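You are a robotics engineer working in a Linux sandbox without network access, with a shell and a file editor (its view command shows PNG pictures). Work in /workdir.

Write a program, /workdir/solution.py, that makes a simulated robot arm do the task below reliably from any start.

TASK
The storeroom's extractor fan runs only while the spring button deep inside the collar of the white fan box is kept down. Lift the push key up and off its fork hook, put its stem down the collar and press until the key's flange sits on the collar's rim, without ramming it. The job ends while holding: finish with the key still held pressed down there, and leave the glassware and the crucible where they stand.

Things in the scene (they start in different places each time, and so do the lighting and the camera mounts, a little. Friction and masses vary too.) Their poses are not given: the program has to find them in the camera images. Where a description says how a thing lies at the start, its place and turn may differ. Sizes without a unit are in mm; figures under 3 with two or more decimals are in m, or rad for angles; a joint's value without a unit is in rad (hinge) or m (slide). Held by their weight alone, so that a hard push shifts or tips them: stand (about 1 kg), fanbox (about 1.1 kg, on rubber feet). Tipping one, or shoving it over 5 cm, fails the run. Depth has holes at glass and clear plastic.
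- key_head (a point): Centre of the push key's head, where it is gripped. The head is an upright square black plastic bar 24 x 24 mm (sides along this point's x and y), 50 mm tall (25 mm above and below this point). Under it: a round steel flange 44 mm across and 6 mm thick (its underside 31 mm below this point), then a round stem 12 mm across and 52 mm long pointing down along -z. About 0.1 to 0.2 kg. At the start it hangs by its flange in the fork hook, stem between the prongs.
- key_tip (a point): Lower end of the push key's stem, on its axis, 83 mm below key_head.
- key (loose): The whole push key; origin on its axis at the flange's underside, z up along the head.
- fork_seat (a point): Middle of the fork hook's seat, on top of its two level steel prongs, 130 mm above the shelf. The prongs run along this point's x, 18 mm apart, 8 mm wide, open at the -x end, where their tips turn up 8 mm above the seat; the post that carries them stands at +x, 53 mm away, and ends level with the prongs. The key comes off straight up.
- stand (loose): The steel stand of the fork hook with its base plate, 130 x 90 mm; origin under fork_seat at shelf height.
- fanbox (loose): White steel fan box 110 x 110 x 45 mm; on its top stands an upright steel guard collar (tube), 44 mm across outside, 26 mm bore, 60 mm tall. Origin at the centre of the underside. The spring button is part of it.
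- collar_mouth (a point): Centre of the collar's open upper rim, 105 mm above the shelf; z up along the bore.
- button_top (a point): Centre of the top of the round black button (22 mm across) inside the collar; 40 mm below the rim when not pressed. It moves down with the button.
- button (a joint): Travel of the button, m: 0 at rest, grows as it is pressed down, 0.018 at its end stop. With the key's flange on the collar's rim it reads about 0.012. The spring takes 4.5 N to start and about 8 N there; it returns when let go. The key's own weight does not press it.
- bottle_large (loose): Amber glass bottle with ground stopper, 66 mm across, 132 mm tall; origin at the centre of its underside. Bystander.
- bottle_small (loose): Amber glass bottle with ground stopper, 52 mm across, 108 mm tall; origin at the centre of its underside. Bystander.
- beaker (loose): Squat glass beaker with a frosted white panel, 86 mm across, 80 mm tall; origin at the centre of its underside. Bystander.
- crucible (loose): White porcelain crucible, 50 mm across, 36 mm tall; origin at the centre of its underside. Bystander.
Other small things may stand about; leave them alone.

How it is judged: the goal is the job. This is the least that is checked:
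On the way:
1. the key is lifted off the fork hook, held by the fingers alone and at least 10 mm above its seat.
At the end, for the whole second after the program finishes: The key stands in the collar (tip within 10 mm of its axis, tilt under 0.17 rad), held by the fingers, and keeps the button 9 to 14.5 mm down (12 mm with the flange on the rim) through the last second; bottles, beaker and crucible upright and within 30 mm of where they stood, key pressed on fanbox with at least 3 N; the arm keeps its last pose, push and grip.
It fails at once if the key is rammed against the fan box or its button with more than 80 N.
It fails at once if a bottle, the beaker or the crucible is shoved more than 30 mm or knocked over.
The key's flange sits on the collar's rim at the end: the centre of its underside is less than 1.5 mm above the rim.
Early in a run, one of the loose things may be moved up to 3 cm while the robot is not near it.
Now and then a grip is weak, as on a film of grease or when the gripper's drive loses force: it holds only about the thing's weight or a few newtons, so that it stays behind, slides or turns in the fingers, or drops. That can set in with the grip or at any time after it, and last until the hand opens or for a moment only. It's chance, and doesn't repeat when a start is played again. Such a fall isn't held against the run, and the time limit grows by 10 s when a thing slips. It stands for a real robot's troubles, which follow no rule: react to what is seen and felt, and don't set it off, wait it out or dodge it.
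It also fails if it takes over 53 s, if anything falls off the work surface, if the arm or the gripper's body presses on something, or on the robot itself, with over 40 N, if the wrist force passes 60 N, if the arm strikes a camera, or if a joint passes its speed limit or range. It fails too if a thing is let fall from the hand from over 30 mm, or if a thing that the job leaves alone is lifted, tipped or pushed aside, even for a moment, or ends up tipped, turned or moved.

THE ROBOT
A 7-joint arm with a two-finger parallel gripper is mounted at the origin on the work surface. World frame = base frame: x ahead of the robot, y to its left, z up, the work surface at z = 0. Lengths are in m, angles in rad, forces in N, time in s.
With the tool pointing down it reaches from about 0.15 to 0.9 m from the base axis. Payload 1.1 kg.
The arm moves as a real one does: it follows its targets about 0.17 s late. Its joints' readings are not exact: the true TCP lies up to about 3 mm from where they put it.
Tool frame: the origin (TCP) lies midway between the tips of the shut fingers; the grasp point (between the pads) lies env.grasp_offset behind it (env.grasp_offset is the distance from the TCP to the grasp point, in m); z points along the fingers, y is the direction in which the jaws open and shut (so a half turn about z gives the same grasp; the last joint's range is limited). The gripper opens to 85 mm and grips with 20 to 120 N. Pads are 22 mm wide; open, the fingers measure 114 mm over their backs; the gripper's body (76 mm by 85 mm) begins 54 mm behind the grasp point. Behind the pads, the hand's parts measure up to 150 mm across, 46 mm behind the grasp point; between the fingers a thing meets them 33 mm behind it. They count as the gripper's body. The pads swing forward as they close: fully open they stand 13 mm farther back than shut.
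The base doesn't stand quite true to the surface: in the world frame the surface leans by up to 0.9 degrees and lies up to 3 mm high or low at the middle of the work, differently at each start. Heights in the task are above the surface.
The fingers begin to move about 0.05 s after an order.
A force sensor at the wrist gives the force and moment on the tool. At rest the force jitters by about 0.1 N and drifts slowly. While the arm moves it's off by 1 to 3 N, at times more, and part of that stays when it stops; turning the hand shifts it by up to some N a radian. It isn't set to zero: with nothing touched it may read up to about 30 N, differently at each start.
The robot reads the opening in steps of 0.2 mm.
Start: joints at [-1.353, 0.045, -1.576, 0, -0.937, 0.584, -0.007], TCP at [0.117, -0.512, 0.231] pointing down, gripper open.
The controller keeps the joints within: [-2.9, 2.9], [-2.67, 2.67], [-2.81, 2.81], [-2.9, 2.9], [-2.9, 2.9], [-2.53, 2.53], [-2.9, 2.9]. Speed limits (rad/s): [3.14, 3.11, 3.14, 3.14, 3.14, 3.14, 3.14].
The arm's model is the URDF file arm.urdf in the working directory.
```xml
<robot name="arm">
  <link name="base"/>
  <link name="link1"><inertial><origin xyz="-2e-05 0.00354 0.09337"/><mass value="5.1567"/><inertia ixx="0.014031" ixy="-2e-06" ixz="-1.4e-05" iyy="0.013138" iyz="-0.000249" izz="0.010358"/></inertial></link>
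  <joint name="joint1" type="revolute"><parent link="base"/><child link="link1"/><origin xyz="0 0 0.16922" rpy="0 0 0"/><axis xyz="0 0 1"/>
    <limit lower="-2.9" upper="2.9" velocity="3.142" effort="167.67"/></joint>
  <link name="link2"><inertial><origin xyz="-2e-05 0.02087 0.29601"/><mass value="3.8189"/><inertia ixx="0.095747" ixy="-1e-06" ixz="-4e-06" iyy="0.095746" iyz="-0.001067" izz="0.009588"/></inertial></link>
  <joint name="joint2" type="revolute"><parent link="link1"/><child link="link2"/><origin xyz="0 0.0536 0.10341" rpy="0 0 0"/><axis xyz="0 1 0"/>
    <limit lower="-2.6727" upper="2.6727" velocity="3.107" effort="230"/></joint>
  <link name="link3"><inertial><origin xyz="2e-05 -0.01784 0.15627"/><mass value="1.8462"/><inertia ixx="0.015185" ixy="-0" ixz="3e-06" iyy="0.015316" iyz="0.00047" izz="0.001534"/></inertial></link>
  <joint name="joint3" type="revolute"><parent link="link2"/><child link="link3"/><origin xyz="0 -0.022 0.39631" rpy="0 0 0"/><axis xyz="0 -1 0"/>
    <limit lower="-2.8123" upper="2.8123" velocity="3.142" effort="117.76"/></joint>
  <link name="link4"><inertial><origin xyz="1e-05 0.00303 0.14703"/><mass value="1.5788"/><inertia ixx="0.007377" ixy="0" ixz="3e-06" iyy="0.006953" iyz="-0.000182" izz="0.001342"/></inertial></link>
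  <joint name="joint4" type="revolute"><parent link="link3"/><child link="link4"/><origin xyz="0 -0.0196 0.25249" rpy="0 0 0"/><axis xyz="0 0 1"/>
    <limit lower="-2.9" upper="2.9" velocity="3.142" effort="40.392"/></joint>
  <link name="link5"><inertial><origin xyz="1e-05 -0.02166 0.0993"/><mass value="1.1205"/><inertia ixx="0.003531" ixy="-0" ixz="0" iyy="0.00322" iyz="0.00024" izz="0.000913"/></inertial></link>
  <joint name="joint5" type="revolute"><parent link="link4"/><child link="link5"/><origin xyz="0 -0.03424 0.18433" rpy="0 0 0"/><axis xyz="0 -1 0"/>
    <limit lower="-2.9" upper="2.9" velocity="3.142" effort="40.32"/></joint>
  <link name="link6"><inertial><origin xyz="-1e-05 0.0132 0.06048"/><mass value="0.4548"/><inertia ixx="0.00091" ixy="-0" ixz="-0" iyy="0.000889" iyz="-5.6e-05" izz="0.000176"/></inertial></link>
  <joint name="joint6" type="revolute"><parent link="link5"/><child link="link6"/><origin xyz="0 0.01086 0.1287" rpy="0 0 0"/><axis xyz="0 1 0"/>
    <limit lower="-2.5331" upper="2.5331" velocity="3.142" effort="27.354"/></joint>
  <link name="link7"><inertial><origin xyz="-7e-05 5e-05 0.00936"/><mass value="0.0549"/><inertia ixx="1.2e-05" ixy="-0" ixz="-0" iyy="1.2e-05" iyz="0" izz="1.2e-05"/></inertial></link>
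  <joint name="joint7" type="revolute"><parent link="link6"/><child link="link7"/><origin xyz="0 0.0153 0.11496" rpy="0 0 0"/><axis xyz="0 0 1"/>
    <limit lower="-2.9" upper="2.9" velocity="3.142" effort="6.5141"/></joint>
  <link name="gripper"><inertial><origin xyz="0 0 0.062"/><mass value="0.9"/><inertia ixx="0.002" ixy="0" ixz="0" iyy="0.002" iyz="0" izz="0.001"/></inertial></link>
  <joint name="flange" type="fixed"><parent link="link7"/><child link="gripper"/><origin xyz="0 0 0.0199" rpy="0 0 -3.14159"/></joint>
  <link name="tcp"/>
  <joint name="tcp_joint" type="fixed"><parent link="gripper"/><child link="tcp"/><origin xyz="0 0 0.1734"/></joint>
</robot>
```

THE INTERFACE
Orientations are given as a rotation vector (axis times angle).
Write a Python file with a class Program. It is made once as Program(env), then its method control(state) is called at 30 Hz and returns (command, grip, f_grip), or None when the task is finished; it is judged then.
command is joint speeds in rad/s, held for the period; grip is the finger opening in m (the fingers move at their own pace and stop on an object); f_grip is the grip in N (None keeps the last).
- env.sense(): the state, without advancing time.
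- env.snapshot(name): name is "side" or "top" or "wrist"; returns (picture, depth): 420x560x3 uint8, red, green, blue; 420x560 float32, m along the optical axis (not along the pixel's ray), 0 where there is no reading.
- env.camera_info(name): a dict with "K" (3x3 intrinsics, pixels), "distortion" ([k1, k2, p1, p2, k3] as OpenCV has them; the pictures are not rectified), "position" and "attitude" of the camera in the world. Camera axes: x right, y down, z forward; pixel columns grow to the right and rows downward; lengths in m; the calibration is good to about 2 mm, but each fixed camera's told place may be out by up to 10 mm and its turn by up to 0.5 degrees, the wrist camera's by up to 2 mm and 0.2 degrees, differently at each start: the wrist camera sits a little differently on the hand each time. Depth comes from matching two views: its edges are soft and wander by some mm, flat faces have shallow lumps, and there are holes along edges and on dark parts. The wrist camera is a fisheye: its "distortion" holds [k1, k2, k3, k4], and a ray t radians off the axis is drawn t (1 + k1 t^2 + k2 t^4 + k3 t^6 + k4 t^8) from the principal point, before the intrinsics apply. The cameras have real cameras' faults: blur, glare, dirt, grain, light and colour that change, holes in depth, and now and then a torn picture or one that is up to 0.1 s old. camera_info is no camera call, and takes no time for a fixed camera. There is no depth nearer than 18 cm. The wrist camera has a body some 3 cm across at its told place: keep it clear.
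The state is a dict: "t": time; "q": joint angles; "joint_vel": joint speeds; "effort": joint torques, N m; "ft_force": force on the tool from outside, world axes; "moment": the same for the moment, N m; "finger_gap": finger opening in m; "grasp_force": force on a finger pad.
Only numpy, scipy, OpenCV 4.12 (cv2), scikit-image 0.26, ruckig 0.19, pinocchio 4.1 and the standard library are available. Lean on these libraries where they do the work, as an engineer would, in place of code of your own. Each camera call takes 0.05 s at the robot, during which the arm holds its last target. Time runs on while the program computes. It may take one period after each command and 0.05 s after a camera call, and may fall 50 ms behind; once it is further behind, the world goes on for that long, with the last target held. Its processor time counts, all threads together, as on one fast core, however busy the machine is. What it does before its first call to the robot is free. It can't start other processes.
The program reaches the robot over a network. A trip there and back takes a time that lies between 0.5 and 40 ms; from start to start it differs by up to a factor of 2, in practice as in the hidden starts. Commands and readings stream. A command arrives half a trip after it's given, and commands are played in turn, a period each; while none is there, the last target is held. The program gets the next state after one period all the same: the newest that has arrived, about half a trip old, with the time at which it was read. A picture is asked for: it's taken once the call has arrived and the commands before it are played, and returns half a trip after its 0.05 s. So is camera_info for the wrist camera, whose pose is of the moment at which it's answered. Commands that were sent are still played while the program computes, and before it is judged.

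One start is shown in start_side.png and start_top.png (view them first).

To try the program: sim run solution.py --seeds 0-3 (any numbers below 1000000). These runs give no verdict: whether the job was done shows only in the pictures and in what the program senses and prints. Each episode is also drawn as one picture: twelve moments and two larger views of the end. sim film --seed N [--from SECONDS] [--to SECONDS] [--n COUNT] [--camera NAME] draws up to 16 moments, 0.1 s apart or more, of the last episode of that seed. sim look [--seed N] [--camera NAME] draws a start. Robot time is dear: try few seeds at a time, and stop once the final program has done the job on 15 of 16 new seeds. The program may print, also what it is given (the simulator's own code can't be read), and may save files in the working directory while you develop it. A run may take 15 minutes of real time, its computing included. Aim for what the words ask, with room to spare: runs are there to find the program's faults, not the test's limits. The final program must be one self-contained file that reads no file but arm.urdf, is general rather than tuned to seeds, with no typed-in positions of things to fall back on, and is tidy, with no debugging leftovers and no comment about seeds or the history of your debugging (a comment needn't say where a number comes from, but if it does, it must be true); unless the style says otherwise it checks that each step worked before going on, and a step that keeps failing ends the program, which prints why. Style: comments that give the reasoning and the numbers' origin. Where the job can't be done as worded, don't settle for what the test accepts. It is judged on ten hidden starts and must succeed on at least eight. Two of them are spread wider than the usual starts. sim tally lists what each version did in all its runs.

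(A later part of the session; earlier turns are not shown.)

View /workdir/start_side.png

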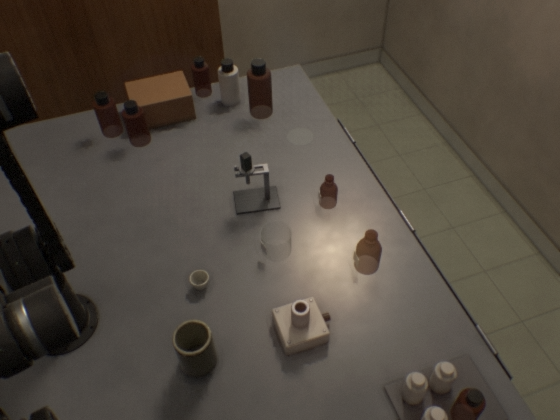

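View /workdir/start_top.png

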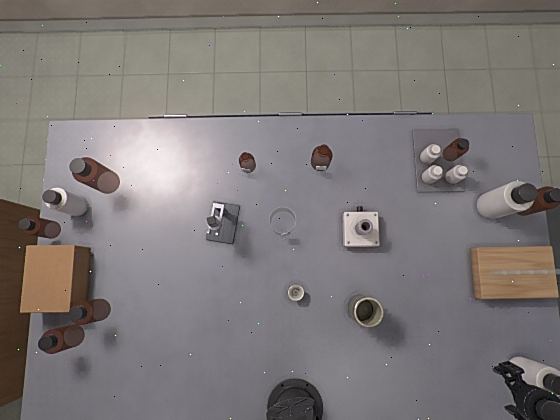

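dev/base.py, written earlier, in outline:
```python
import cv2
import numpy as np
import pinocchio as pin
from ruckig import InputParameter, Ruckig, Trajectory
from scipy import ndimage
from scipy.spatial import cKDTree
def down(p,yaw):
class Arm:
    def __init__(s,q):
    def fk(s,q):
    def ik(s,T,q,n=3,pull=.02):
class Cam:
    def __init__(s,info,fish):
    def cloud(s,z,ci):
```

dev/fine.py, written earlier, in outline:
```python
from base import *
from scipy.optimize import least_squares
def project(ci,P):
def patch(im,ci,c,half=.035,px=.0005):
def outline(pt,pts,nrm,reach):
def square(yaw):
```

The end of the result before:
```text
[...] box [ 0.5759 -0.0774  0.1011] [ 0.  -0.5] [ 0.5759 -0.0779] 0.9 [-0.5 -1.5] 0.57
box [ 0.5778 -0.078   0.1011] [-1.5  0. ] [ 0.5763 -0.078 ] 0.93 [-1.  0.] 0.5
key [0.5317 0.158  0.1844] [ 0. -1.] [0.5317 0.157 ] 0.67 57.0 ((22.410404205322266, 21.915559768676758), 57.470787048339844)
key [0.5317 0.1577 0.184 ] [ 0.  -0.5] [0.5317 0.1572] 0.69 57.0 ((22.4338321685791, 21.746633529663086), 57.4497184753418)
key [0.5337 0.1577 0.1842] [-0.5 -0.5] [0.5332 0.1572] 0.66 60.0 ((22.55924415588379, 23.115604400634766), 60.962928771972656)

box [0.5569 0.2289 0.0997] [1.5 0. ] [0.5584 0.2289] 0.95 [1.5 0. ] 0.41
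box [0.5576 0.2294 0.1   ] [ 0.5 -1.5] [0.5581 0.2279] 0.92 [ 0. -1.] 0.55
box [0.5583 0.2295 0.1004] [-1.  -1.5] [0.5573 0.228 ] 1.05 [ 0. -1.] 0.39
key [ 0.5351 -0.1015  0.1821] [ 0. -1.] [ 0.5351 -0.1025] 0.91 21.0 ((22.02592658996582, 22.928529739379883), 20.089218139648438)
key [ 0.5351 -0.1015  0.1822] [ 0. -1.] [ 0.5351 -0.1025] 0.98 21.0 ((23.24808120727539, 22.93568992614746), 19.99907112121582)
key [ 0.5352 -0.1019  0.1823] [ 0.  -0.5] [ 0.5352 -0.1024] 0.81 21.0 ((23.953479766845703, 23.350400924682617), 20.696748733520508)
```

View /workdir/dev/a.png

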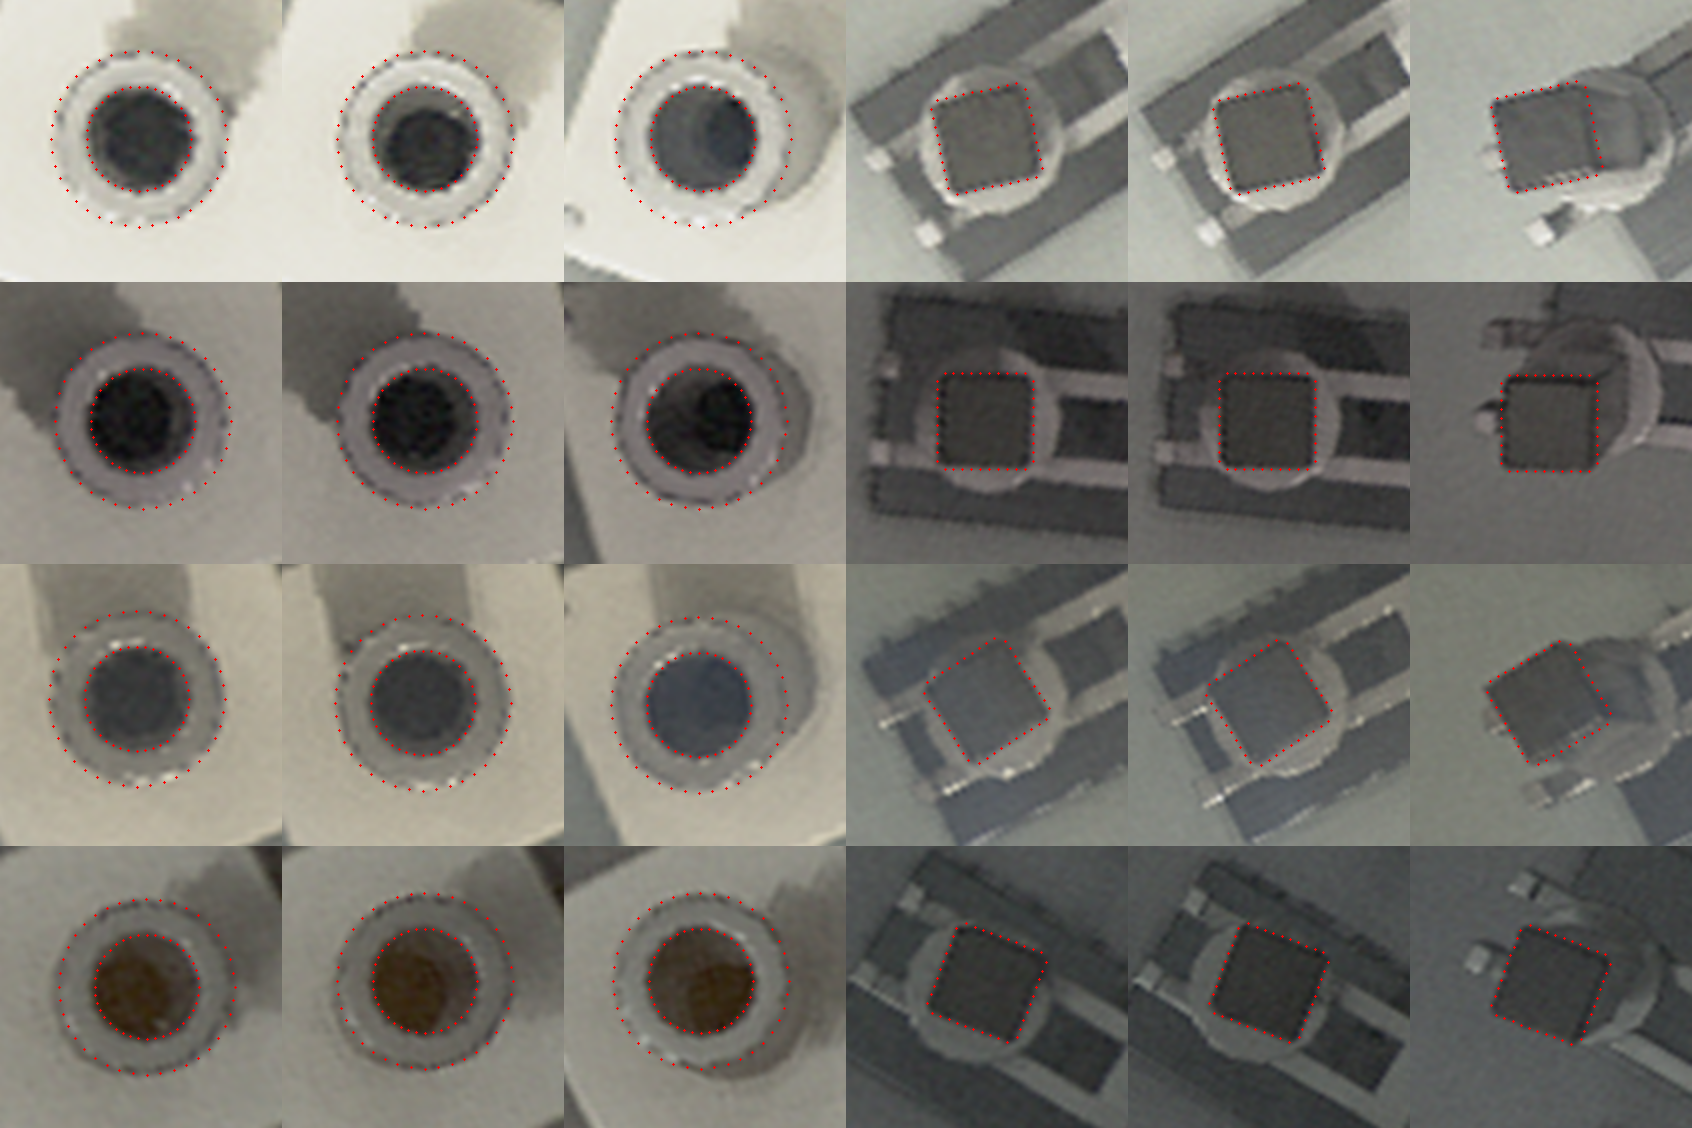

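```bash
cd /workdir; (cat dev/base.py; sed -n '2,/^if __name__/p' dev/fine.py | head -n -1; sed -n '/^import pickle,time/,/def run/p' dev/collect.py | head -n -1 | sed 's/c_%d/t_%d/'; cat <<'E'
    def line(s,p,v,stop=None):
        T=s.arm.fk(s.q);d=np.array(p)-T.translation;L=np.linalg.norm(d)
        i=InputParameter(1);i.current_position=[0];i.target_position=[L];i.max_velocity=[v];i.max_acceleration=[.8];i.max_jerk=[6];tr=Trajectory(1);Ruckig(1).calculate(i,tr)
        for t in np.arange(DT,tr.duration+DT,DT):
            if stop and stop():return
            yield s.arm.ik(pin.SE3(T.rotation,T.translation+d/L*tr.at_time(min(t,tr.duration))[0][0]),s.q,2,0)
    def look(s,tag,c0):
        (im,z),ci=s.shot('wrist',tag)
        P=s.w.cloud(z,ci)[z>0];H=.105 if tag=='box' else .186
        Q=P[(np.hypot(*(P[:,:2]-c0[:2]).T)<.06)&(abs(P[:,2]-H)<.012)];zz=np.median(Q[:,2]);Q=Q[abs(Q[:,2]-zz)<.004];c=np.r_[Q[:,:2].mean(0),zz]
        pt=patch(im,ci,c);y=0
        if tag=='key':sc,d,y=max([(*outline(pt,*square(y),.005),y) for y in np.radians(np.arange(0,90,3))],key=lambda r:r[0])
        else:sc,d=outline(pt,*ring(.013),.005)
        c[:2]+=d;print(tag,c,y,sc);return c,y
    def run(s):
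        s.w=Cam(s.env.camera_info('wrist'),1)
        (im,z),ci=s.shot('top','top');s.shot('side','side');box,key=coarse(s.top,z,ci)
        T=s.arm.fk(s.q);T.translation[2]=.32
        yield from s.jmove(T)
        for tag,p,zz in[('box',box,.27),('key',key,.28)]:
            yaw=np.arctan2(p[1],p[0]);T=down([p[0],p[1],zz],yaw);T.translation-=T.rotation@np.array([.0766,.016,0])
            yield from s.jmove(T);yield from s.wait(.4);p[:],y=s.look(tag,p)
        y=yaw+(y-yaw+np.pi/4)%(np.pi/2)-np.pi/4
        yield from s.jmove(down(key+[0,0,.06],y));yield from s.wait(.4);key,_=s.look('key',key)
        s.grip=.06
        yield from s.line(key+[0,0,.02],.1);yield from s.line(key-[0,0,.046],.1);yield from s.wait(.3);s.shot('wrist','open')
        s.grip=0;yield from s.wait(1.2);s.shot('wrist','shut')
        yield from s.line(key-[0,0,.046-.02],.1);yield from s.wait(.4);s.shot('wrist','lift')
        yield from s.line(key+[0,0,.05],.2);yield from s.wait(.4);s.shot('wrist','up');s.shot('side','up')
        y+=np.arctan2(box[1],box[0])-yaw
        yield from s.jmove(down([box[0],box[1],key[2]+.05],y));yield from s.wait(.4);box,_=s.look('box',box);s.shot('side','over')
        yield from s.line(box+[0,0,.07],.1);yield from s.wait(.4);s.shot('wrist','mouth');f0=s.st['ft_force'][2]
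        yield from s.line(box+[0,0,.028],.04,lambda:s.st['ft_force'][2]-f0>12)
        yield from s.line(box-[0,0,.01],.006,lambda:s.st['ft_force'][2]-f0>15)
        yield from s.wait(1.5);s.shot('wrist','end');print(s.st['ft_force'][2]-f0,s.st['finger_gap'],s.st['grasp_force'],s.arm.fk(s.st['q']).translation-box)
E
) > dev/try1.py; sim run dev/try1.py --seeds 4-7
```

```text
seed 4: ran (22.51 s, 0.1 s of it while the program computed)
  peaks (forces smoothed over 0.04 s; joint_speed as a share of its limit): {'wrist_N': 17.46, 'joint_speed': 0.41}
  printed:
    box [ 0.53854054 -0.27584734  0.10678912] 0 1.1974953
    key [0.68524358 0.20274435 0.18517363] 0.9948376736367679 0.98526204
    key [0.68694825 0.20187581 0.18504908] 0.9948376736367679 1.0820274
    box [ 0.5554557  -0.28599525  0.10688768] 0 1.4516132
    18.364179243129676 0.023326 61.24495983123779 [ 0.00072003 -0.00034035  0.01095968]
seed 5: ran (22.6 s, 0.05 s of it while the program computed)
  peaks (forces smoothed over 0.04 s; joint_speed as a share of its limit): {'wrist_N': 18.58, 'joint_speed': 0.41}
  printed:
    box [0.51956234 0.14711107 0.10208197] 0 0.82697374
    key [ 0.40598881 -0.25391903  0.17814692] 1.2566370614359172 0.93427336
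    key [ 0.40748582 -0.25424824  0.17798816] 1.2566370614359172 0.8327929
    box [0.49756876 0.15955695 0.1023286 ] 0 0.71892965
    19.26095835262807 0.023326 60.72673559188843 [0.00113211 0.00041615 0.01134747]
seed 6: ran (22.69 s, 0.06 s of it while the program computed)
  peaks (forces smoothed over 0.04 s; joint_speed as a share of its limit): {'wrist_N': 18.01, 'joint_speed': 0.41}
  printed:
    box [ 0.68346191 -0.21574452  0.10561633] 0 1.0619228
    key [0.54310037 0.29845773 0.18932013] 0.9424777960769379 0.8940624
    key [0.54410225 0.2982379  0.18919366] 0.9424777960769379 0.9167622
    box [ 0.70680997 -0.21994382  0.10568169] 0 0.60049057
    18.97622977128833 0.023326 60.99000334739685 [ 0.00068858 -0.00016962  0.01071768]
seed 7: ran (22.32 s, 0.06 s of it while the program computed)
  peaks (forces smoothed over 0.04 s; joint_speed as a share of its limit): {'wrist_N': 18.11, 'joint_speed': 0.41}
  printed:
    box [0.60644387 0.15144073 0.10557207] 0 1.0236052
    key [ 0.43205749 -0.19227973  0.18134648] 0.9948376736367679 0.91468287
    key [ 0.43347006 -0.19294968  0.18152645] 0.9948376736367679 0.91115487
    box [0.60676004 0.15187168 0.1058896 ] 0 1.0164386
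    19.090543036175003 0.023326 60.87929964065552 [0.00082673 0.00024325 0.01136415]
seed 4 drawn, picture: /workdir/pics/film_9_4.png
seed 5 drawn, picture: /workdir/pics/film_9_5.png
seed 6 drawn, picture: /workdir/pics/film_9_6.png
seed 7 drawn, picture: /workdir/pics/film_9_7.png
4 run
```

```bash
cd /workdir; cat > dev/v2.py <<'E'
import sys;sys.path.insert(0,'dev')
from base import *
import pickle,glob
np.set_printoptions(precision=4,suppress=True,linewidth=150)
rows=[]
for f in sorted(glob.glob('dev/t_*.pkl')):
  sh,log=pickle.load(open(f,'rb'));arm=Arm(log[0][1]);row=[]
  for i,(tag,c,(im,z),ci,st) in enumerate(sh):
    if c!='wrist' or i<6 or tag=='lift':continue
    s=(slice(180,300),slice(215,305));row.append(cv2.resize(im[...,::-1][s],None,fx=3.5,fy=3.5,interpolation=cv2.INTER_CUBIC))
  rows.append(np.hstack(row))
cv2.imwrite('dev/a.png',np.vstack(rows))
for st,q in log[int(7.5*30)::4]:
  print('%.2f'%st['t'],arm.fk(q).translation[2].round(4),arm.fk(st['q']).translation,st['ft_force'].round(1),st['moment'].round(3),round(st['finger_gap'],4),round(st['grasp_force'],1))
E
python3 dev/v2.py
```

View /workdir/dev/a.png

View /workdir/pics/film_9_6.png

```text
7.96 0.1432 [0.5445 0.2985 0.1443] [-3.7  7.6  1.1] [ 0.186  0.103 -0.055] 0.0599 0.0
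8.18 0.1432 [0.5448 0.2987 0.1443] [-3.8  7.6  1.2] [ 0.191  0.099 -0.055] 0.0599 0.0
8.31 0.1432 [0.5446 0.2986 0.1441] [-3.8  7.5  0.9] [ 0.196  0.106 -0.059] 0.0469 0.0
8.44 0.1432 [0.5446 0.2985 0.144 ] [-3.7  7.8  1. ] [ 0.195  0.11  -0.047] 0.0267 0.0
8.57 0.1432 [0.5448 0.2986 0.1442] [-4.6  7.6 10.9] [ 0.255  0.427 -0.039] 0.0233 60.0
8.71 0.1432 [0.5449 0.2987 0.1442] [-4.5  7.5 11.3] [ 0.272  0.426 -0.037] 0.0233 60.0
8.84 0.1432 [0.5449 0.2987 0.1442] [-4.6  7.5 11.2] [ 0.271  0.41  -0.04 ] 0.0233 60.0
8.97 0.1432 [0.5449 0.2987 0.1442] [-4.6  7.6 11.1] [ 0.262  0.426 -0.037] 0.0233 60.0
9.11 0.1432 [0.5449 0.2987 0.1442] [-4.6  7.6 11.1] [ 0.267  0.429 -0.049] 0.0233 60.0
9.24 0.1432 [0.5449 0.2987 0.1442] [-4.6  7.7 11. ] [ 0.262  0.417 -0.05 ] 0.0233 60.0
9.46 0.1435 [0.5449 0.2987 0.1442] [-4.7  7.5 11.1] [ 0.257  0.418 -0.054] 0.0233 60.0
9.59 0.1501 [0.5449 0.2987 0.1442] [-4.6  7.6 11.2] [ 0.261  0.425 -0.043] 0.0233 60.0
9.72 0.1604 [0.5449 0.2987 0.1443] [-3.9  8.3  2.4] [ 0.32   0.166 -0.044] 0.0233 59.0
9.86 0.1632 [0.5429 0.2976 0.1491] [-4.2  7.9 -1.2] [ 0.189  0.134 -0.046] 0.0233 58.6
9.99 0.1632 [0.5446 0.2985 0.159 ] [-3.9  7.9 -0.4] [ 0.201  0.095 -0.054] 0.0233 58.6
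10.12 0.1632 [0.5447 0.2986 0.1625] [-3.7  7.8 -0. ] [ 0.187  0.11  -0.053] 0.0233 58.6
10.26 0.1632 [0.5444 0.2984 0.1631] [-3.6  7.5 -0.4] [ 0.193  0.101 -0.056] 0.0233 58.6
10.47 0.1642 [0.5445 0.2985 0.1636] [-3.7  7.6 -0.4] [ 0.193  0.104 -0.054] 0.0233 58.6
10.61 0.1749 [0.5444 0.2984 0.1641] [-3.8  7.4 -0.7] [ 0.18   0.105 -0.054] 0.0233 58.6
10.74 0.1981 [0.5439 0.2981 0.1694] [-4.   7.4 -1.9] [ 0.189  0.119 -0.056] 0.0233 58.6
10.88 0.223 [0.544  0.2982 0.1864] [-3.6  7.  -0.8] [ 0.195  0.114 -0.051] 0.0233 58.6
11.01 0.237 [0.5451 0.2986 0.2113] [-3.9  8.2  0.2] [ 0.185  0.106 -0.056] 0.0233 58.6
11.14 0.2392 [0.5457 0.2989 0.2312] [-2.9  7.7  0.6] [ 0.203  0.111 -0.051] 0.0233 58.6
11.28 0.2392 [0.5452 0.2986 0.2386] [-3.9  7.4  0.2] [ 0.188  0.104 -0.056] 0.0233 58.6
11.41 0.2392 [0.5444 0.2982 0.2393] [-3.9  7.6 -0.4] [ 0.185  0.117 -0.052] 0.0233 58.6
11.54 0.2392 [0.5443 0.2981 0.2394] [-3.7  7.7 -0.3] [ 0.199  0.111 -0.055] 0.0233 58.6
11.83 0.2384 [0.5445 0.2982 0.2397] [-3.6  7.6 -0.5] [ 0.2    0.112 -0.05 ] 0.0233 58.6
11.97 0.2375 [0.545  0.2969 0.2409] [-4.7  7.7 -0.4] [ 0.236  0.168 -0.053] 0.0233 58.6
12.10 0.2395 [0.5562 0.2873 0.2421] [-5.4  8.9  0.4] [ 0.321  0.211 -0.061] 0.0233 58.6
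12.23 0.2412 [0.585  0.2555 0.2419] [-4.4 10.2 -0.6] [ 0.383  0.171 -0.073] 0.0233 58.6
12.37 0.2424 [0.6244 0.1909 0.2432] [-2.   8.8  0.3] [ 0.369  0.096 -0.115] 0.0233 58.6
12.50 0.2433 [0.6609 0.095  0.2446] [-1.9  8.9 -0.6] [ 0.283  0.028 -0.155] 0.0233 58.5
12.63 0.2438 [ 0.6818 -0.0143  0.2457] [-0.6  5.5  0.6] [ 0.139  0.045 -0.191] 0.0233 58.5
12.77 0.2423 [ 0.6867 -0.1112  0.2463] [-4.1  5.1 -0.2] [ 0.046  0.108 -0.233] 0.0233 58.5
12.90 0.2393 [ 0.686  -0.1776  0.2461] [-4.9  6.3 -0.7] [ 0.02   0.14  -0.249] 0.0233 58.5
13.03 0.2392 [ 0.6848 -0.2089  0.2433] [-3.7  5.9 -1.5] [ 0.071  0.139 -0.26 ] 0.0233 58.5
13.17 0.2392 [ 0.6839 -0.2145  0.241 ] [-3.4  7.9 -0.6] [ 0.189  0.132 -0.258] 0.0233 58.6
13.30 0.2392 [ 0.684  -0.2145  0.2408] [-3.5  7.9 -0.5] [ 0.201  0.131 -0.252] 0.0233 58.6
13.58 0.2389 [ 0.684  -0.215   0.2403] [-3.7  7.9 -0.4] [ 0.198  0.129 -0.251] 0.0233 58.6
13.72 0.2324 [ 0.6839 -0.2155  0.24  ] [-3.7  7.7 -0.4] [ 0.193  0.135 -0.257] 0.0233 58.6
13.85 0.2201 [ 0.6837 -0.2157  0.2375] [-3.4  7.7  0.2] [ 0.203  0.136 -0.254] 0.0233 58.6
13.98 0.2076 [ 0.6884 -0.2172  0.2295] [-3.9  8.6 -0.3] [ 0.199  0.118 -0.259] 0.0233 58.6
14.12 0.1951 [ 0.6931 -0.2187  0.2167] [-4.1  8.   0.6] [ 0.2    0.134 -0.254] 0.0233 58.6
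14.25 0.1827 [ 0.697 -0.22   0.203] [-3.6  7.7 -0.5] [ 0.213  0.131 -0.26 ] 0.0233 58.6
14.38 0.176 [ 0.7016 -0.2208  0.1903] [-4.4  7.5 -0.3] [ 0.202  0.135 -0.254] 0.0233 58.6
14.52 0.1757 [ 0.7051 -0.2206  0.1801] [-3.7  8.2 -0.5] [ 0.205  0.124 -0.255] 0.0233 58.6
14.65 0.1757 [ 0.7065 -0.2203  0.1767] [-3.7  7.9 -0.4] [ 0.206  0.141 -0.261] 0.0233 58.6
14.78 0.1757 [ 0.707  -0.2203  0.1768] [-3.8  8.  -0.3] [ 0.193  0.131 -0.253] 0.0233 58.6
14.92 0.1756 [ 0.7072 -0.2202  0.1768] [-3.8  7.8 -0.2] [ 0.201  0.138 -0.255] 0.0233 58.6
15.13 0.1723 [ 0.7072 -0.2202  0.1768] [-3.6  8.1 -0.2] [ 0.199  0.137 -0.252] 0.0233 58.6
15.27 0.1669 [ 0.7076 -0.2204  0.1755] [-3.6  8.1 -0.3] [ 0.205  0.127 -0.259] 0.0233 58.6
15.40 0.1616 [ 0.7073 -0.2202  0.1707] [-3.4  8.4 -0.6] [ 0.204  0.132 -0.262] 0.0233 58.6
15.53 0.1563 [ 0.7071 -0.2202  0.1651] [-3.9  7.8 -0.4] [ 0.203  0.142 -0.264] 0.0233 58.6
15.67 0.1509 [ 0.7072 -0.2201  0.1599] [-3.8  8.3 -0.3] [ 0.205  0.141 -0.266] 0.0233 58.6
15.80 0.1456 [ 0.7072 -0.22    0.1546] [-3.6  7.6 -0.3] [ 0.197  0.128 -0.253] 0.0233 58.6
15.93 0.1403 [ 0.7073 -0.2201  0.1493] [-4.1  7.8 -0.5] [ 0.198  0.133 -0.255] 0.0233 58.6
16.07 0.1351 [ 0.7073 -0.22    0.144 ] [-4.2  8.3 -0.3] [ 0.206  0.142 -0.262] 0.0233 58.6
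16.20 0.1337 [ 0.7072 -0.22    0.1387] [-3.6  7.3 -0.3] [ 0.204  0.122 -0.244] 0.0233 58.6
16.33 0.1331 [ 0.707  -0.22    0.1351] [-3.9  7.9 -0.8] [ 0.205  0.142 -0.255] 0.0233 58.6
16.47 0.1323 [ 0.7073 -0.2201  0.1344] [-3.5  7.9 -0.4] [ 0.203  0.128 -0.258] 0.0233 58.6
16.60 0.1315 [ 0.7074 -0.2201  0.1337] [-3.5  7.9 -0.5] [ 0.204  0.13  -0.254] 0.0233 58.6
16.73 0.1307 [ 0.7074 -0.2201  0.1328] [-3.5  7.8 -0.5] [ 0.196  0.127 -0.256] 0.0233 58.6
16.87 0.1299 [ 0.7073 -0.2201  0.1319] [-3.7  7.9 -0.2] [ 0.199  0.13  -0.256] 0.0233 58.6
17.00 0.1291 [ 0.7073 -0.2201  0.1311] [-3.8  7.8 -0.5] [ 0.201  0.133 -0.26 ] 0.0233 58.6
17.13 0.1283 [ 0.7073 -0.22    0.1303] [-3.7  8.1 -0.4] [ 0.205  0.13  -0.246] 0.0233 58.6
17.27 0.1275 [ 0.7073 -0.2201  0.1295] [-3.8  8.1 -0.4] [ 0.21   0.134 -0.264] 0.0233 58.6
17.40 0.1267 [ 0.7073 -0.22    0.1287] [-3.7  8.3 -0.4] [ 0.209  0.133 -0.246] 0.0233 58.6
17.53 0.1259 [ 0.7073 -0.2201  0.1285] [-4.1  8.7  2.7] [ 0.326  0.306 -0.256] 0.0233 58.9
17.67 0.1251 [ 0.7075 -0.2201  0.1281] [-4.7  8.5  3.9] [ 0.302  0.386 -0.259] 0.0233 59.0
17.80 0.1243 [ 0.7075 -0.2201  0.1268] [-4.4  8.2  4.4] [ 0.275  0.351 -0.249] 0.0233 59.0
17.93 0.1235 [ 0.7075 -0.2201  0.1258] [-4.5  8.   4.7] [ 0.268  0.348 -0.26 ] 0.0233 59.0
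18.07 0.1227 [ 0.7074 -0.2201  0.1249] [-4.6  8.2  5.1] [ 0.261  0.355 -0.269] 0.0233 59.1
18.20 0.1219 [ 0.7074 -0.2201  0.1241] [-4.6  8.2  5.3] [ 0.255  0.346 -0.25 ] 0.0233 59.1
18.33 0.1211 [ 0.7074 -0.2201  0.1233] [-4.7  7.9  5.6] [ 0.253  0.348 -0.262] 0.0233 59.1
18.47 0.1203 [ 0.7074 -0.2201  0.1224] [-4.5  8.3  5.8] [ 0.254  0.349 -0.257] 0.0233 59.2
18.60 0.1195 [ 0.7074 -0.2201  0.1216] [-4.3  8.2  5.9] [ 0.247  0.333 -0.264] 0.0233 59.2
18.73 0.1187 [ 0.7074 -0.2201  0.1208] [-4.3  8.1  6.4] [ 0.256  0.336 -0.255] 0.0233 59.2
18.87 0.1179 [ 0.7074 -0.2201  0.1201] [-4.8  8.1  6.2] [ 0.263  0.36  -0.254] 0.0233 59.2
19.00 0.1171 [ 0.7074 -0.2201  0.1193] [-4.8  8.1  6.7] [ 0.263  0.378 -0.255] 0.0233 59.2
19.13 0.1163 [ 0.7074 -0.2201  0.1186] [-4.7  8.3  6.9] [ 0.276  0.387 -0.251] 0.0233 59.3
19.27 0.1155 [ 0.7074 -0.2201  0.1178] [-4.7  8.4  7. ] [ 0.284  0.4   -0.255] 0.0233 59.3
19.40 0.1147 [ 0.7074 -0.2201  0.1171] [-4.7  8.3  7.5] [ 0.28   0.426 -0.26 ] 0.0233 59.3
19.53 0.1139 [ 0.7074 -0.2201  0.1165] [-5.2  8.6 10.5] [ 0.37   0.548 -0.255] 0.0233 59.8
19.67 0.1131 [ 0.7074 -0.2201  0.1165] [-5.6  8.8 12.5] [ 0.448  0.678 -0.257] 0.0233 60.2
19.80 0.1125 [ 0.7075 -0.2201  0.1165] [-6.1  9.3 15.3] [ 0.559  0.852 -0.255] 0.0233 60.6
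19.93 0.1125 [ 0.7075 -0.2201  0.1164] [-7.   9.5 18.1] [ 0.649  1.037 -0.258] 0.0233 60.9
20.07 0.1125 [ 0.7075 -0.2201  0.1164] [-7.1  9.8 18.6] [ 0.668  1.091 -0.255] 0.0233 61.0
20.20 0.1125 [ 0.7075 -0.2201  0.1164] [-7.1  9.7 18.7] [ 0.689  1.11  -0.251] 0.0233 61.0
20.33 0.1125 [ 0.7075 -0.2201  0.1164] [-7.2  9.7 18.9] [ 0.679  1.105 -0.25 ] 0.0233 61.0
20.47 0.1125 [ 0.7075 -0.2201  0.1164] [-7.2  9.7 18.9] [ 0.689  1.105 -0.248] 0.0233 61.0
20.60 0.1125 [ 0.7075 -0.2201  0.1164] [-7.2  9.7 18.9] [ 0.675  1.106 -0.252] 0.0233 61.0
20.73 0.1125 [ 0.7075 -0.2201  0.1164] [-7.1  9.9 18.9] [ 0.672  1.108 -0.256] 0.0233 61.0
20.87 0.1125 [ 0.7075 -0.2201  0.1164] [-7.1  9.7 18.9] [ 0.673  1.108 -0.254] 0.0233 61.0
21.00 0.1125 [ 0.7075 -0.2201  0.1164] [-7.3  9.8 18.8] [ 0.681  1.107 -0.258] 0.0233 61.0
21.13 0.1125 [ 0.7076 -0.2201  0.1164] [-7.2  9.8 18.8] [ 0.675  1.106 -0.257] 0.0233 61.0
21.27 0.1125 [ 0.7075 -0.2201  0.1164] [-7.2  9.8 18.7] [ 0.685  1.106 -0.251] 0.0233 61.0
```

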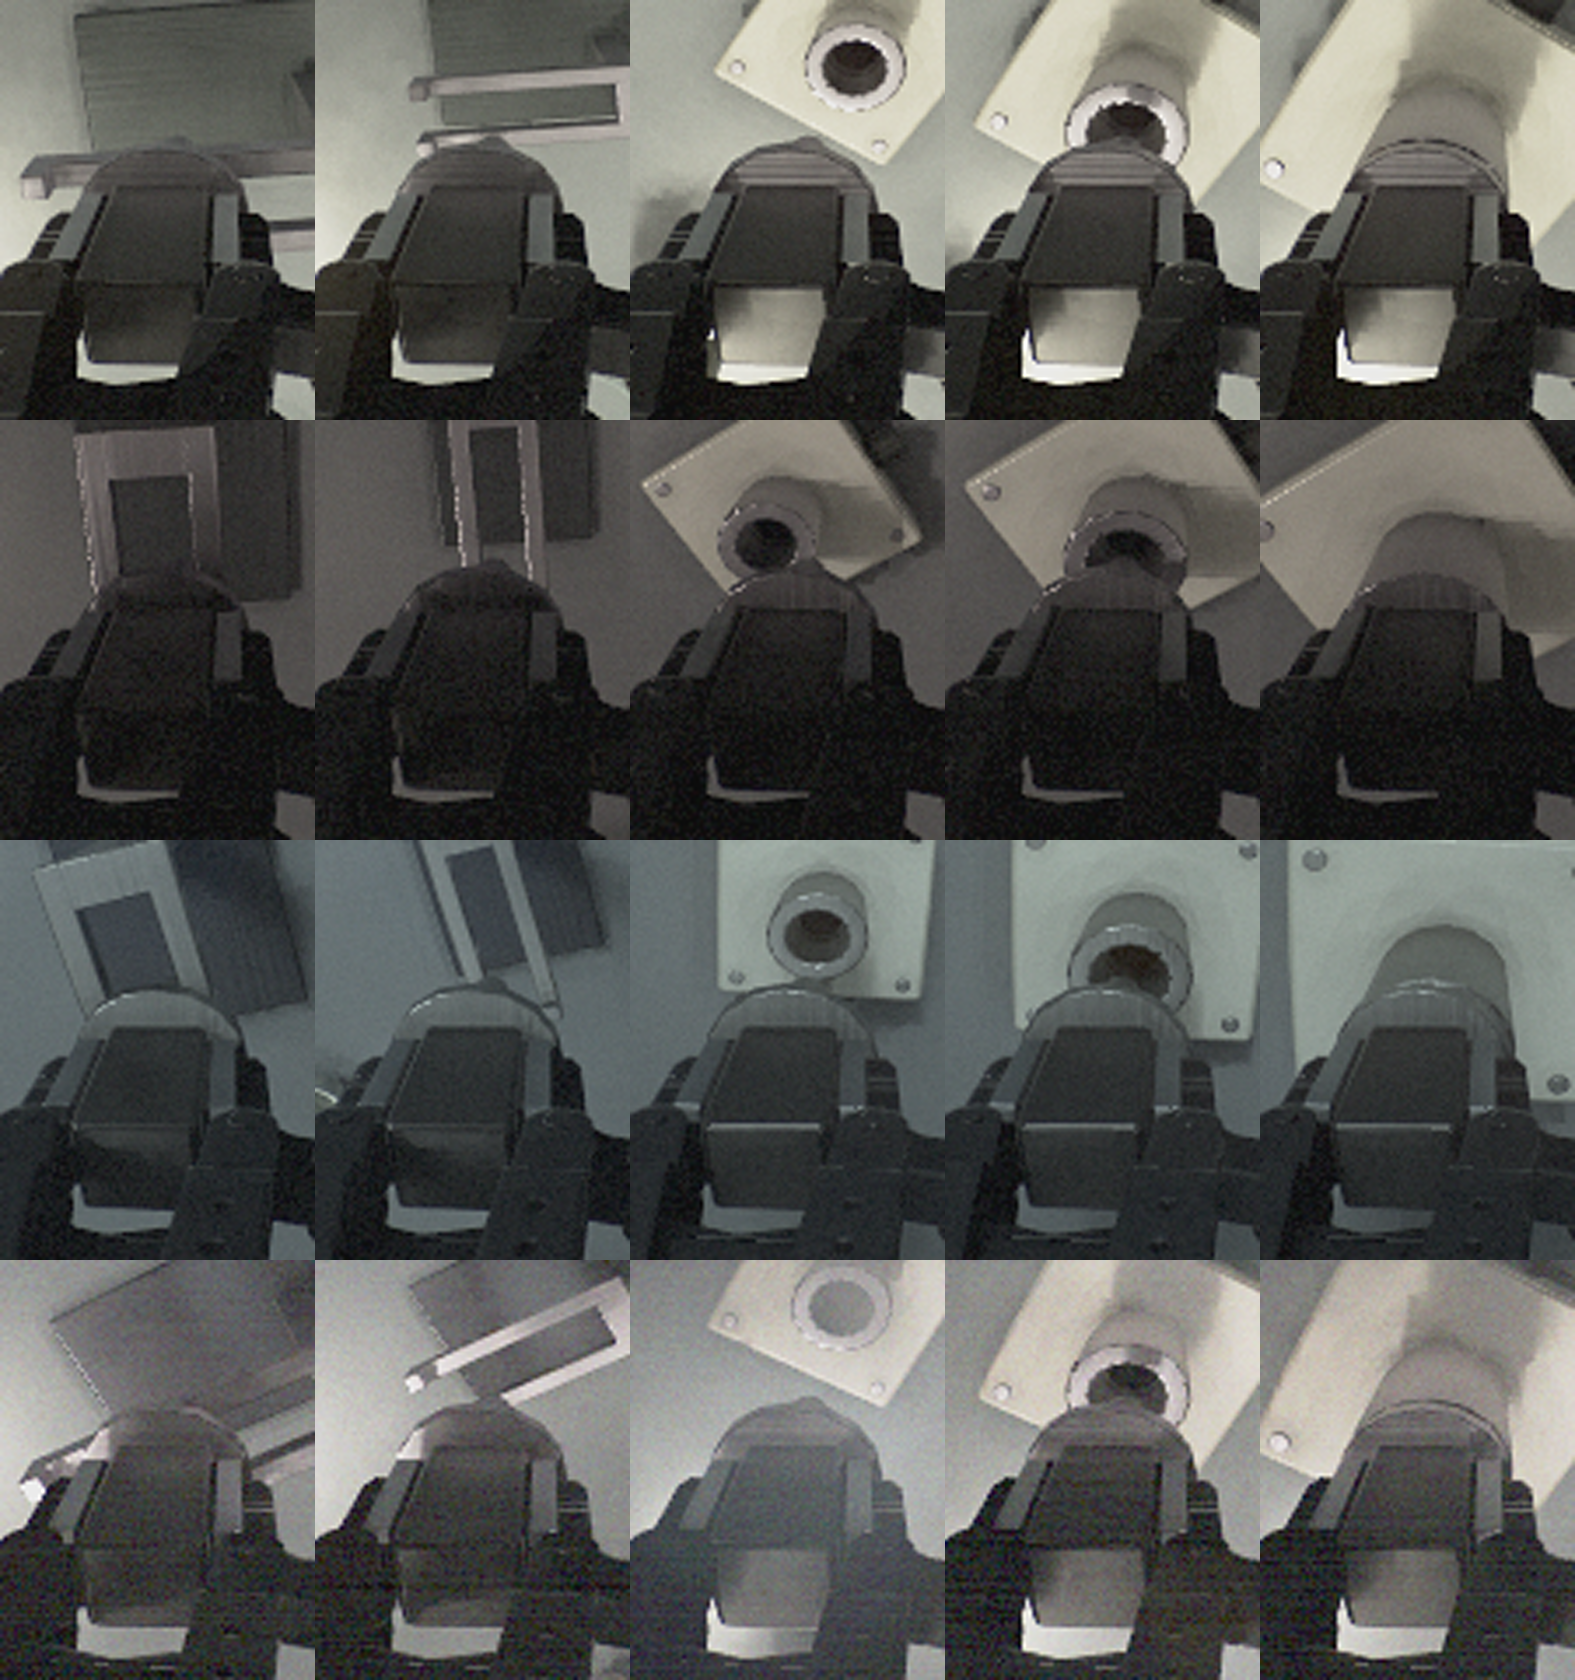

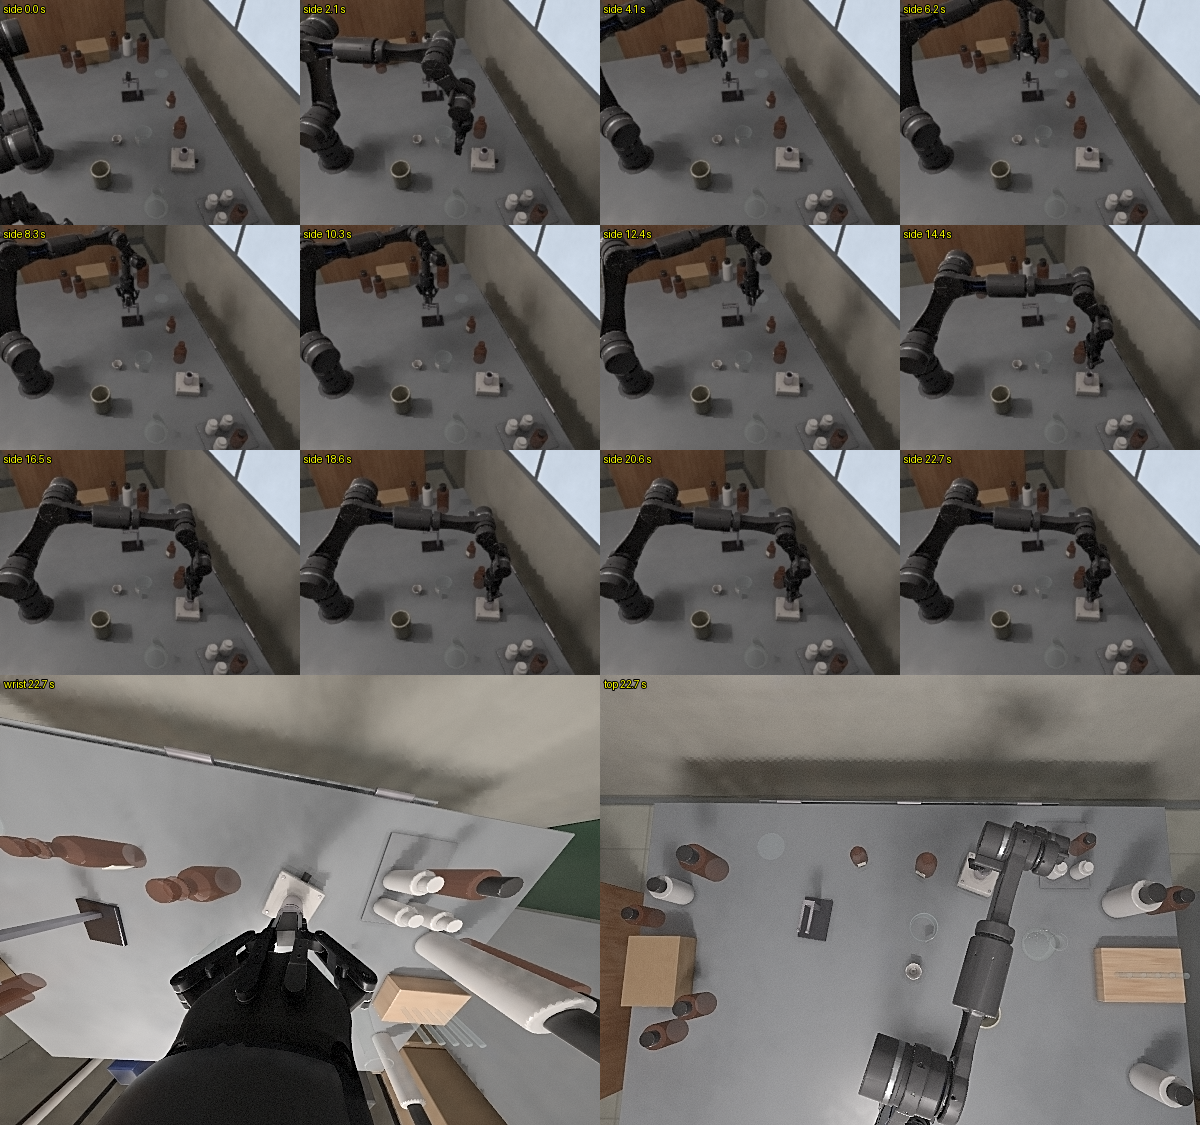

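```bash
cd /workdir; cat > dev/trk.py <<'E'
import sys;sys.path.insert(0,'dev')
from fine import *
import pickle,glob,time
np.set_printoptions(precision=4,suppress=True,linewidth=150)
def edges():
    # key frame: x toward camera, z along stem (tool-like), origin head centre
    E=[]
    def arc(r,z,a0,a1,n):
        a=np.radians(np.linspace(a0,a1,n));E.append(np.c_[r*np.cos(a),r*np.sin(a),a*0+z])
    def bar(x,z):
        y=np.linspace(-.009,.009,7);E.append(np.c_[y*0+x,y,y*0+z])
    arc(.022,.031,-55,-15,7);arc(.022,.031,25,70,7);arc(.022,.025,-60,70,12);bar(.012,.025);bar(.012,-.025);bar(-.012,-.025);arc(.006,.083,-35,55,5)
    return E
def proj(Q,K,D):
    r=np.hypot(Q[...,0],Q[...,1]);t=np.arctan2(r,Q[...,2]);t2=t*t
    d=t*(1+t2*(D[0]+t2*(D[1]+t2*(D[2]+t2*D[3]))))/r
    return np.stack([K[0,0]*Q[...,0]*d+K[0,2],K[1,1]*Q[...,1]*d+K[1,2]],-1)
def track(im,ci,X,G):
    g=cv2.GaussianBlur(np.log(im.astype('f4').mean(2)+12),(0,0),.7);gx=cv2.Sobel(g,-1,1,0);gy=cv2.Sobel(g,-1,0,1)
    c,s=np.cos(G[:,3:4]),np.sin(G[:,3:4]);S=0;U=[]
    for e in edges():
        P=np.stack([G[:,0:1]+c*e[:,0]+s*e[:,2],G[:,1:2]+e[:,1],G[:,2:3]-s*e[:,0]+c*e[:,2]],-1)
        uv=proj((P-X.translation)@X.rotation,ci['K'],ci['distortion']).astype('f4');t=np.gradient(uv,axis=1);t/=np.linalg.norm(t,axis=2,keepdims=True)
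        v=cv2.remap(gx,uv,None,1)*t[...,1]-cv2.remap(gy,uv,None,1)*t[...,0]
        S=S+np.sqrt(abs(v.mean(1)));U.append(uv)
    return S,np.concatenate(U,1)
if __name__=='__main__':
  rows=[]
  for f in sorted(glob.glob('dev/t_*.pkl')):
    sh,log=pickle.load(open(f,'rb'));arm=Arm(log[0][1]);row=[];y=None
    for i,(tag,c,(im,z),ci,st) in enumerate(sh):
      if c!='wrist' or i<6:continue
      X=arm.fk(st['q']).inverse()*pin.SE3(pin.exp3(ci['attitude']),ci['position'])
      G=np.stack(np.meshgrid(np.arange(-6,6.1,.75)*1e-3,[0],np.arange(-28,15,1.)*1e-3,np.radians(np.arange(-15,15.1,1.5))),-1).reshape(-1,4)
      t=time.time();S,U=track(im,ci,X,G);k=S.argmax();far=(abs(G[:,2]-G[k,2])>.005)|(abs(G[:,3]-G[k,3])>.08);k2=np.where(far,S,0).argmax()
      print(tag,G[k]*[1e3,1e3,1e3,57.3],S[k].round(2),G[k2]*[1e3,1e3,1e3,57.3],S[k2].round(2),round(time.time()-t,2))
      v=cv2.resize(im[180:300,215:305,::-1],None,fx=3,fy=3,interpolation=cv2.INTER_CUBIC);v=(255*(v/255)**.6).astype('u1')
      for p in U[k]:cv2.circle(v,tuple(((p-[215,180]+.5)*3).astype(int)),1,(0,0,255),-1)
      row.append(v)
    rows.append(np.hstack(row));print()
  cv2.imwrite('dev/a.png',np.vstack(rows))
E
python3 dev/trk.py
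```

View /workdir/dev/a.png

```text
shut [  0.75     0.     -27.      -4.5003] 6.39 [ -3.       0.     -22.      -3.0002] 5.82 0.07
lift [  2.25     0.     -28.      -4.5003] 6.94 [ -2.25     0.     -22.       1.5001] 6.27 0.08
up [  1.5      0.     -26.      -3.0002] 7.87 [ -3.       0.     -16.      -1.5001] 7.19 0.07
box [  0.75     0.     -26.      -1.5001] 9.35 [ -1.5   0.  -21.    0. ] 8.85 0.07
mouth [  0.75     0.     -26.      -1.5001] 9.32 [ -2.25   0.   -21.     0.  ] 8.76 0.07
end [  2.25     0.     -28.      -1.5001] 8.11 [ -0.75   0.   -23.     0.  ] 7.71 0.07

shut [ -3.75     0.     -21.      -4.5003] 5.97 [  0.       0.     -23.     -10.5008] 5.5 0.07
lift [ -3.75     0.     -21.      -4.5003] 6.15 [  1.5      0.     -27.      -6.0004] 6.06 0.06
up [ -3.   0. -21.   0.] 6.78 [  2.25     0.     -28.      -6.0004] 6.7 0.06
box [ -6.   0. -14.   0.] 6.46 [ -0.75     0.     -24.      -1.5001] 6.15 0.06
mouth [ -5.25   0.   -15.     0.  ] 6.62 [ -0.75     0.     -24.      -1.5001] 6.58 0.07
end [ -0.75     0.     -25.      -4.5003] 6.36 [ -3.       0.     -19.      -4.5003] 6.32 0.06

shut [  0.       0.     -22.      -6.0004] 6.38 [ -4.5      0.     -16.      -1.5001] 5.97 0.06
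lift [  2.25     0.     -25.      -7.5006] 6.15 [ -1.5      0.     -25.       1.5001] 6.03 0.06
up [  1.5      0.     -24.      -7.5006] 5.79 [ -3.75     0.     -17.      -1.5001] 5.79 0.06
box [ -6.       0.     -12.       4.5003] 6.16 [ -3.   0. -17.   0.] 6.14 0.07
mouth [  3.       0.       5.     -10.5008] 6.24 [-2.25    0.     14.      1.5001] 6.15 0.07
end [ -6.       0.     -24.     -10.5008] 5.34 [  1.5      0.     -28.      -1.5001] 5.15 0.06

shut [ -4.5      0.     -28.     -12.0009] 4.94 [ -1.5      0.     -28.      -3.0002] 4.66 0.06
lift [ -5.25     0.     -27.     -12.0009] 4.91 [ -6.       0.     -15.      -3.0002] 4.68 0.06
up [ -2.25     0.     -18.      -1.5001] 6.05 [  2.25     0.     -24.      -6.0004] 6.0 0.06
box [ -3.75     0.     -24.       7.5006] 5.26 [  1.5      0.     -28.      -1.5001] 5.19 0.06
mouth [ -6.       0.     -21.      12.0009] 7.3 [ -5.25     0.     -14.       1.5001] 7.21 0.06
end [ -4.5     0.    -23.     13.501] 5.74 [ -2.25     0.     -27.       1.5001] 5.54 0.06
```

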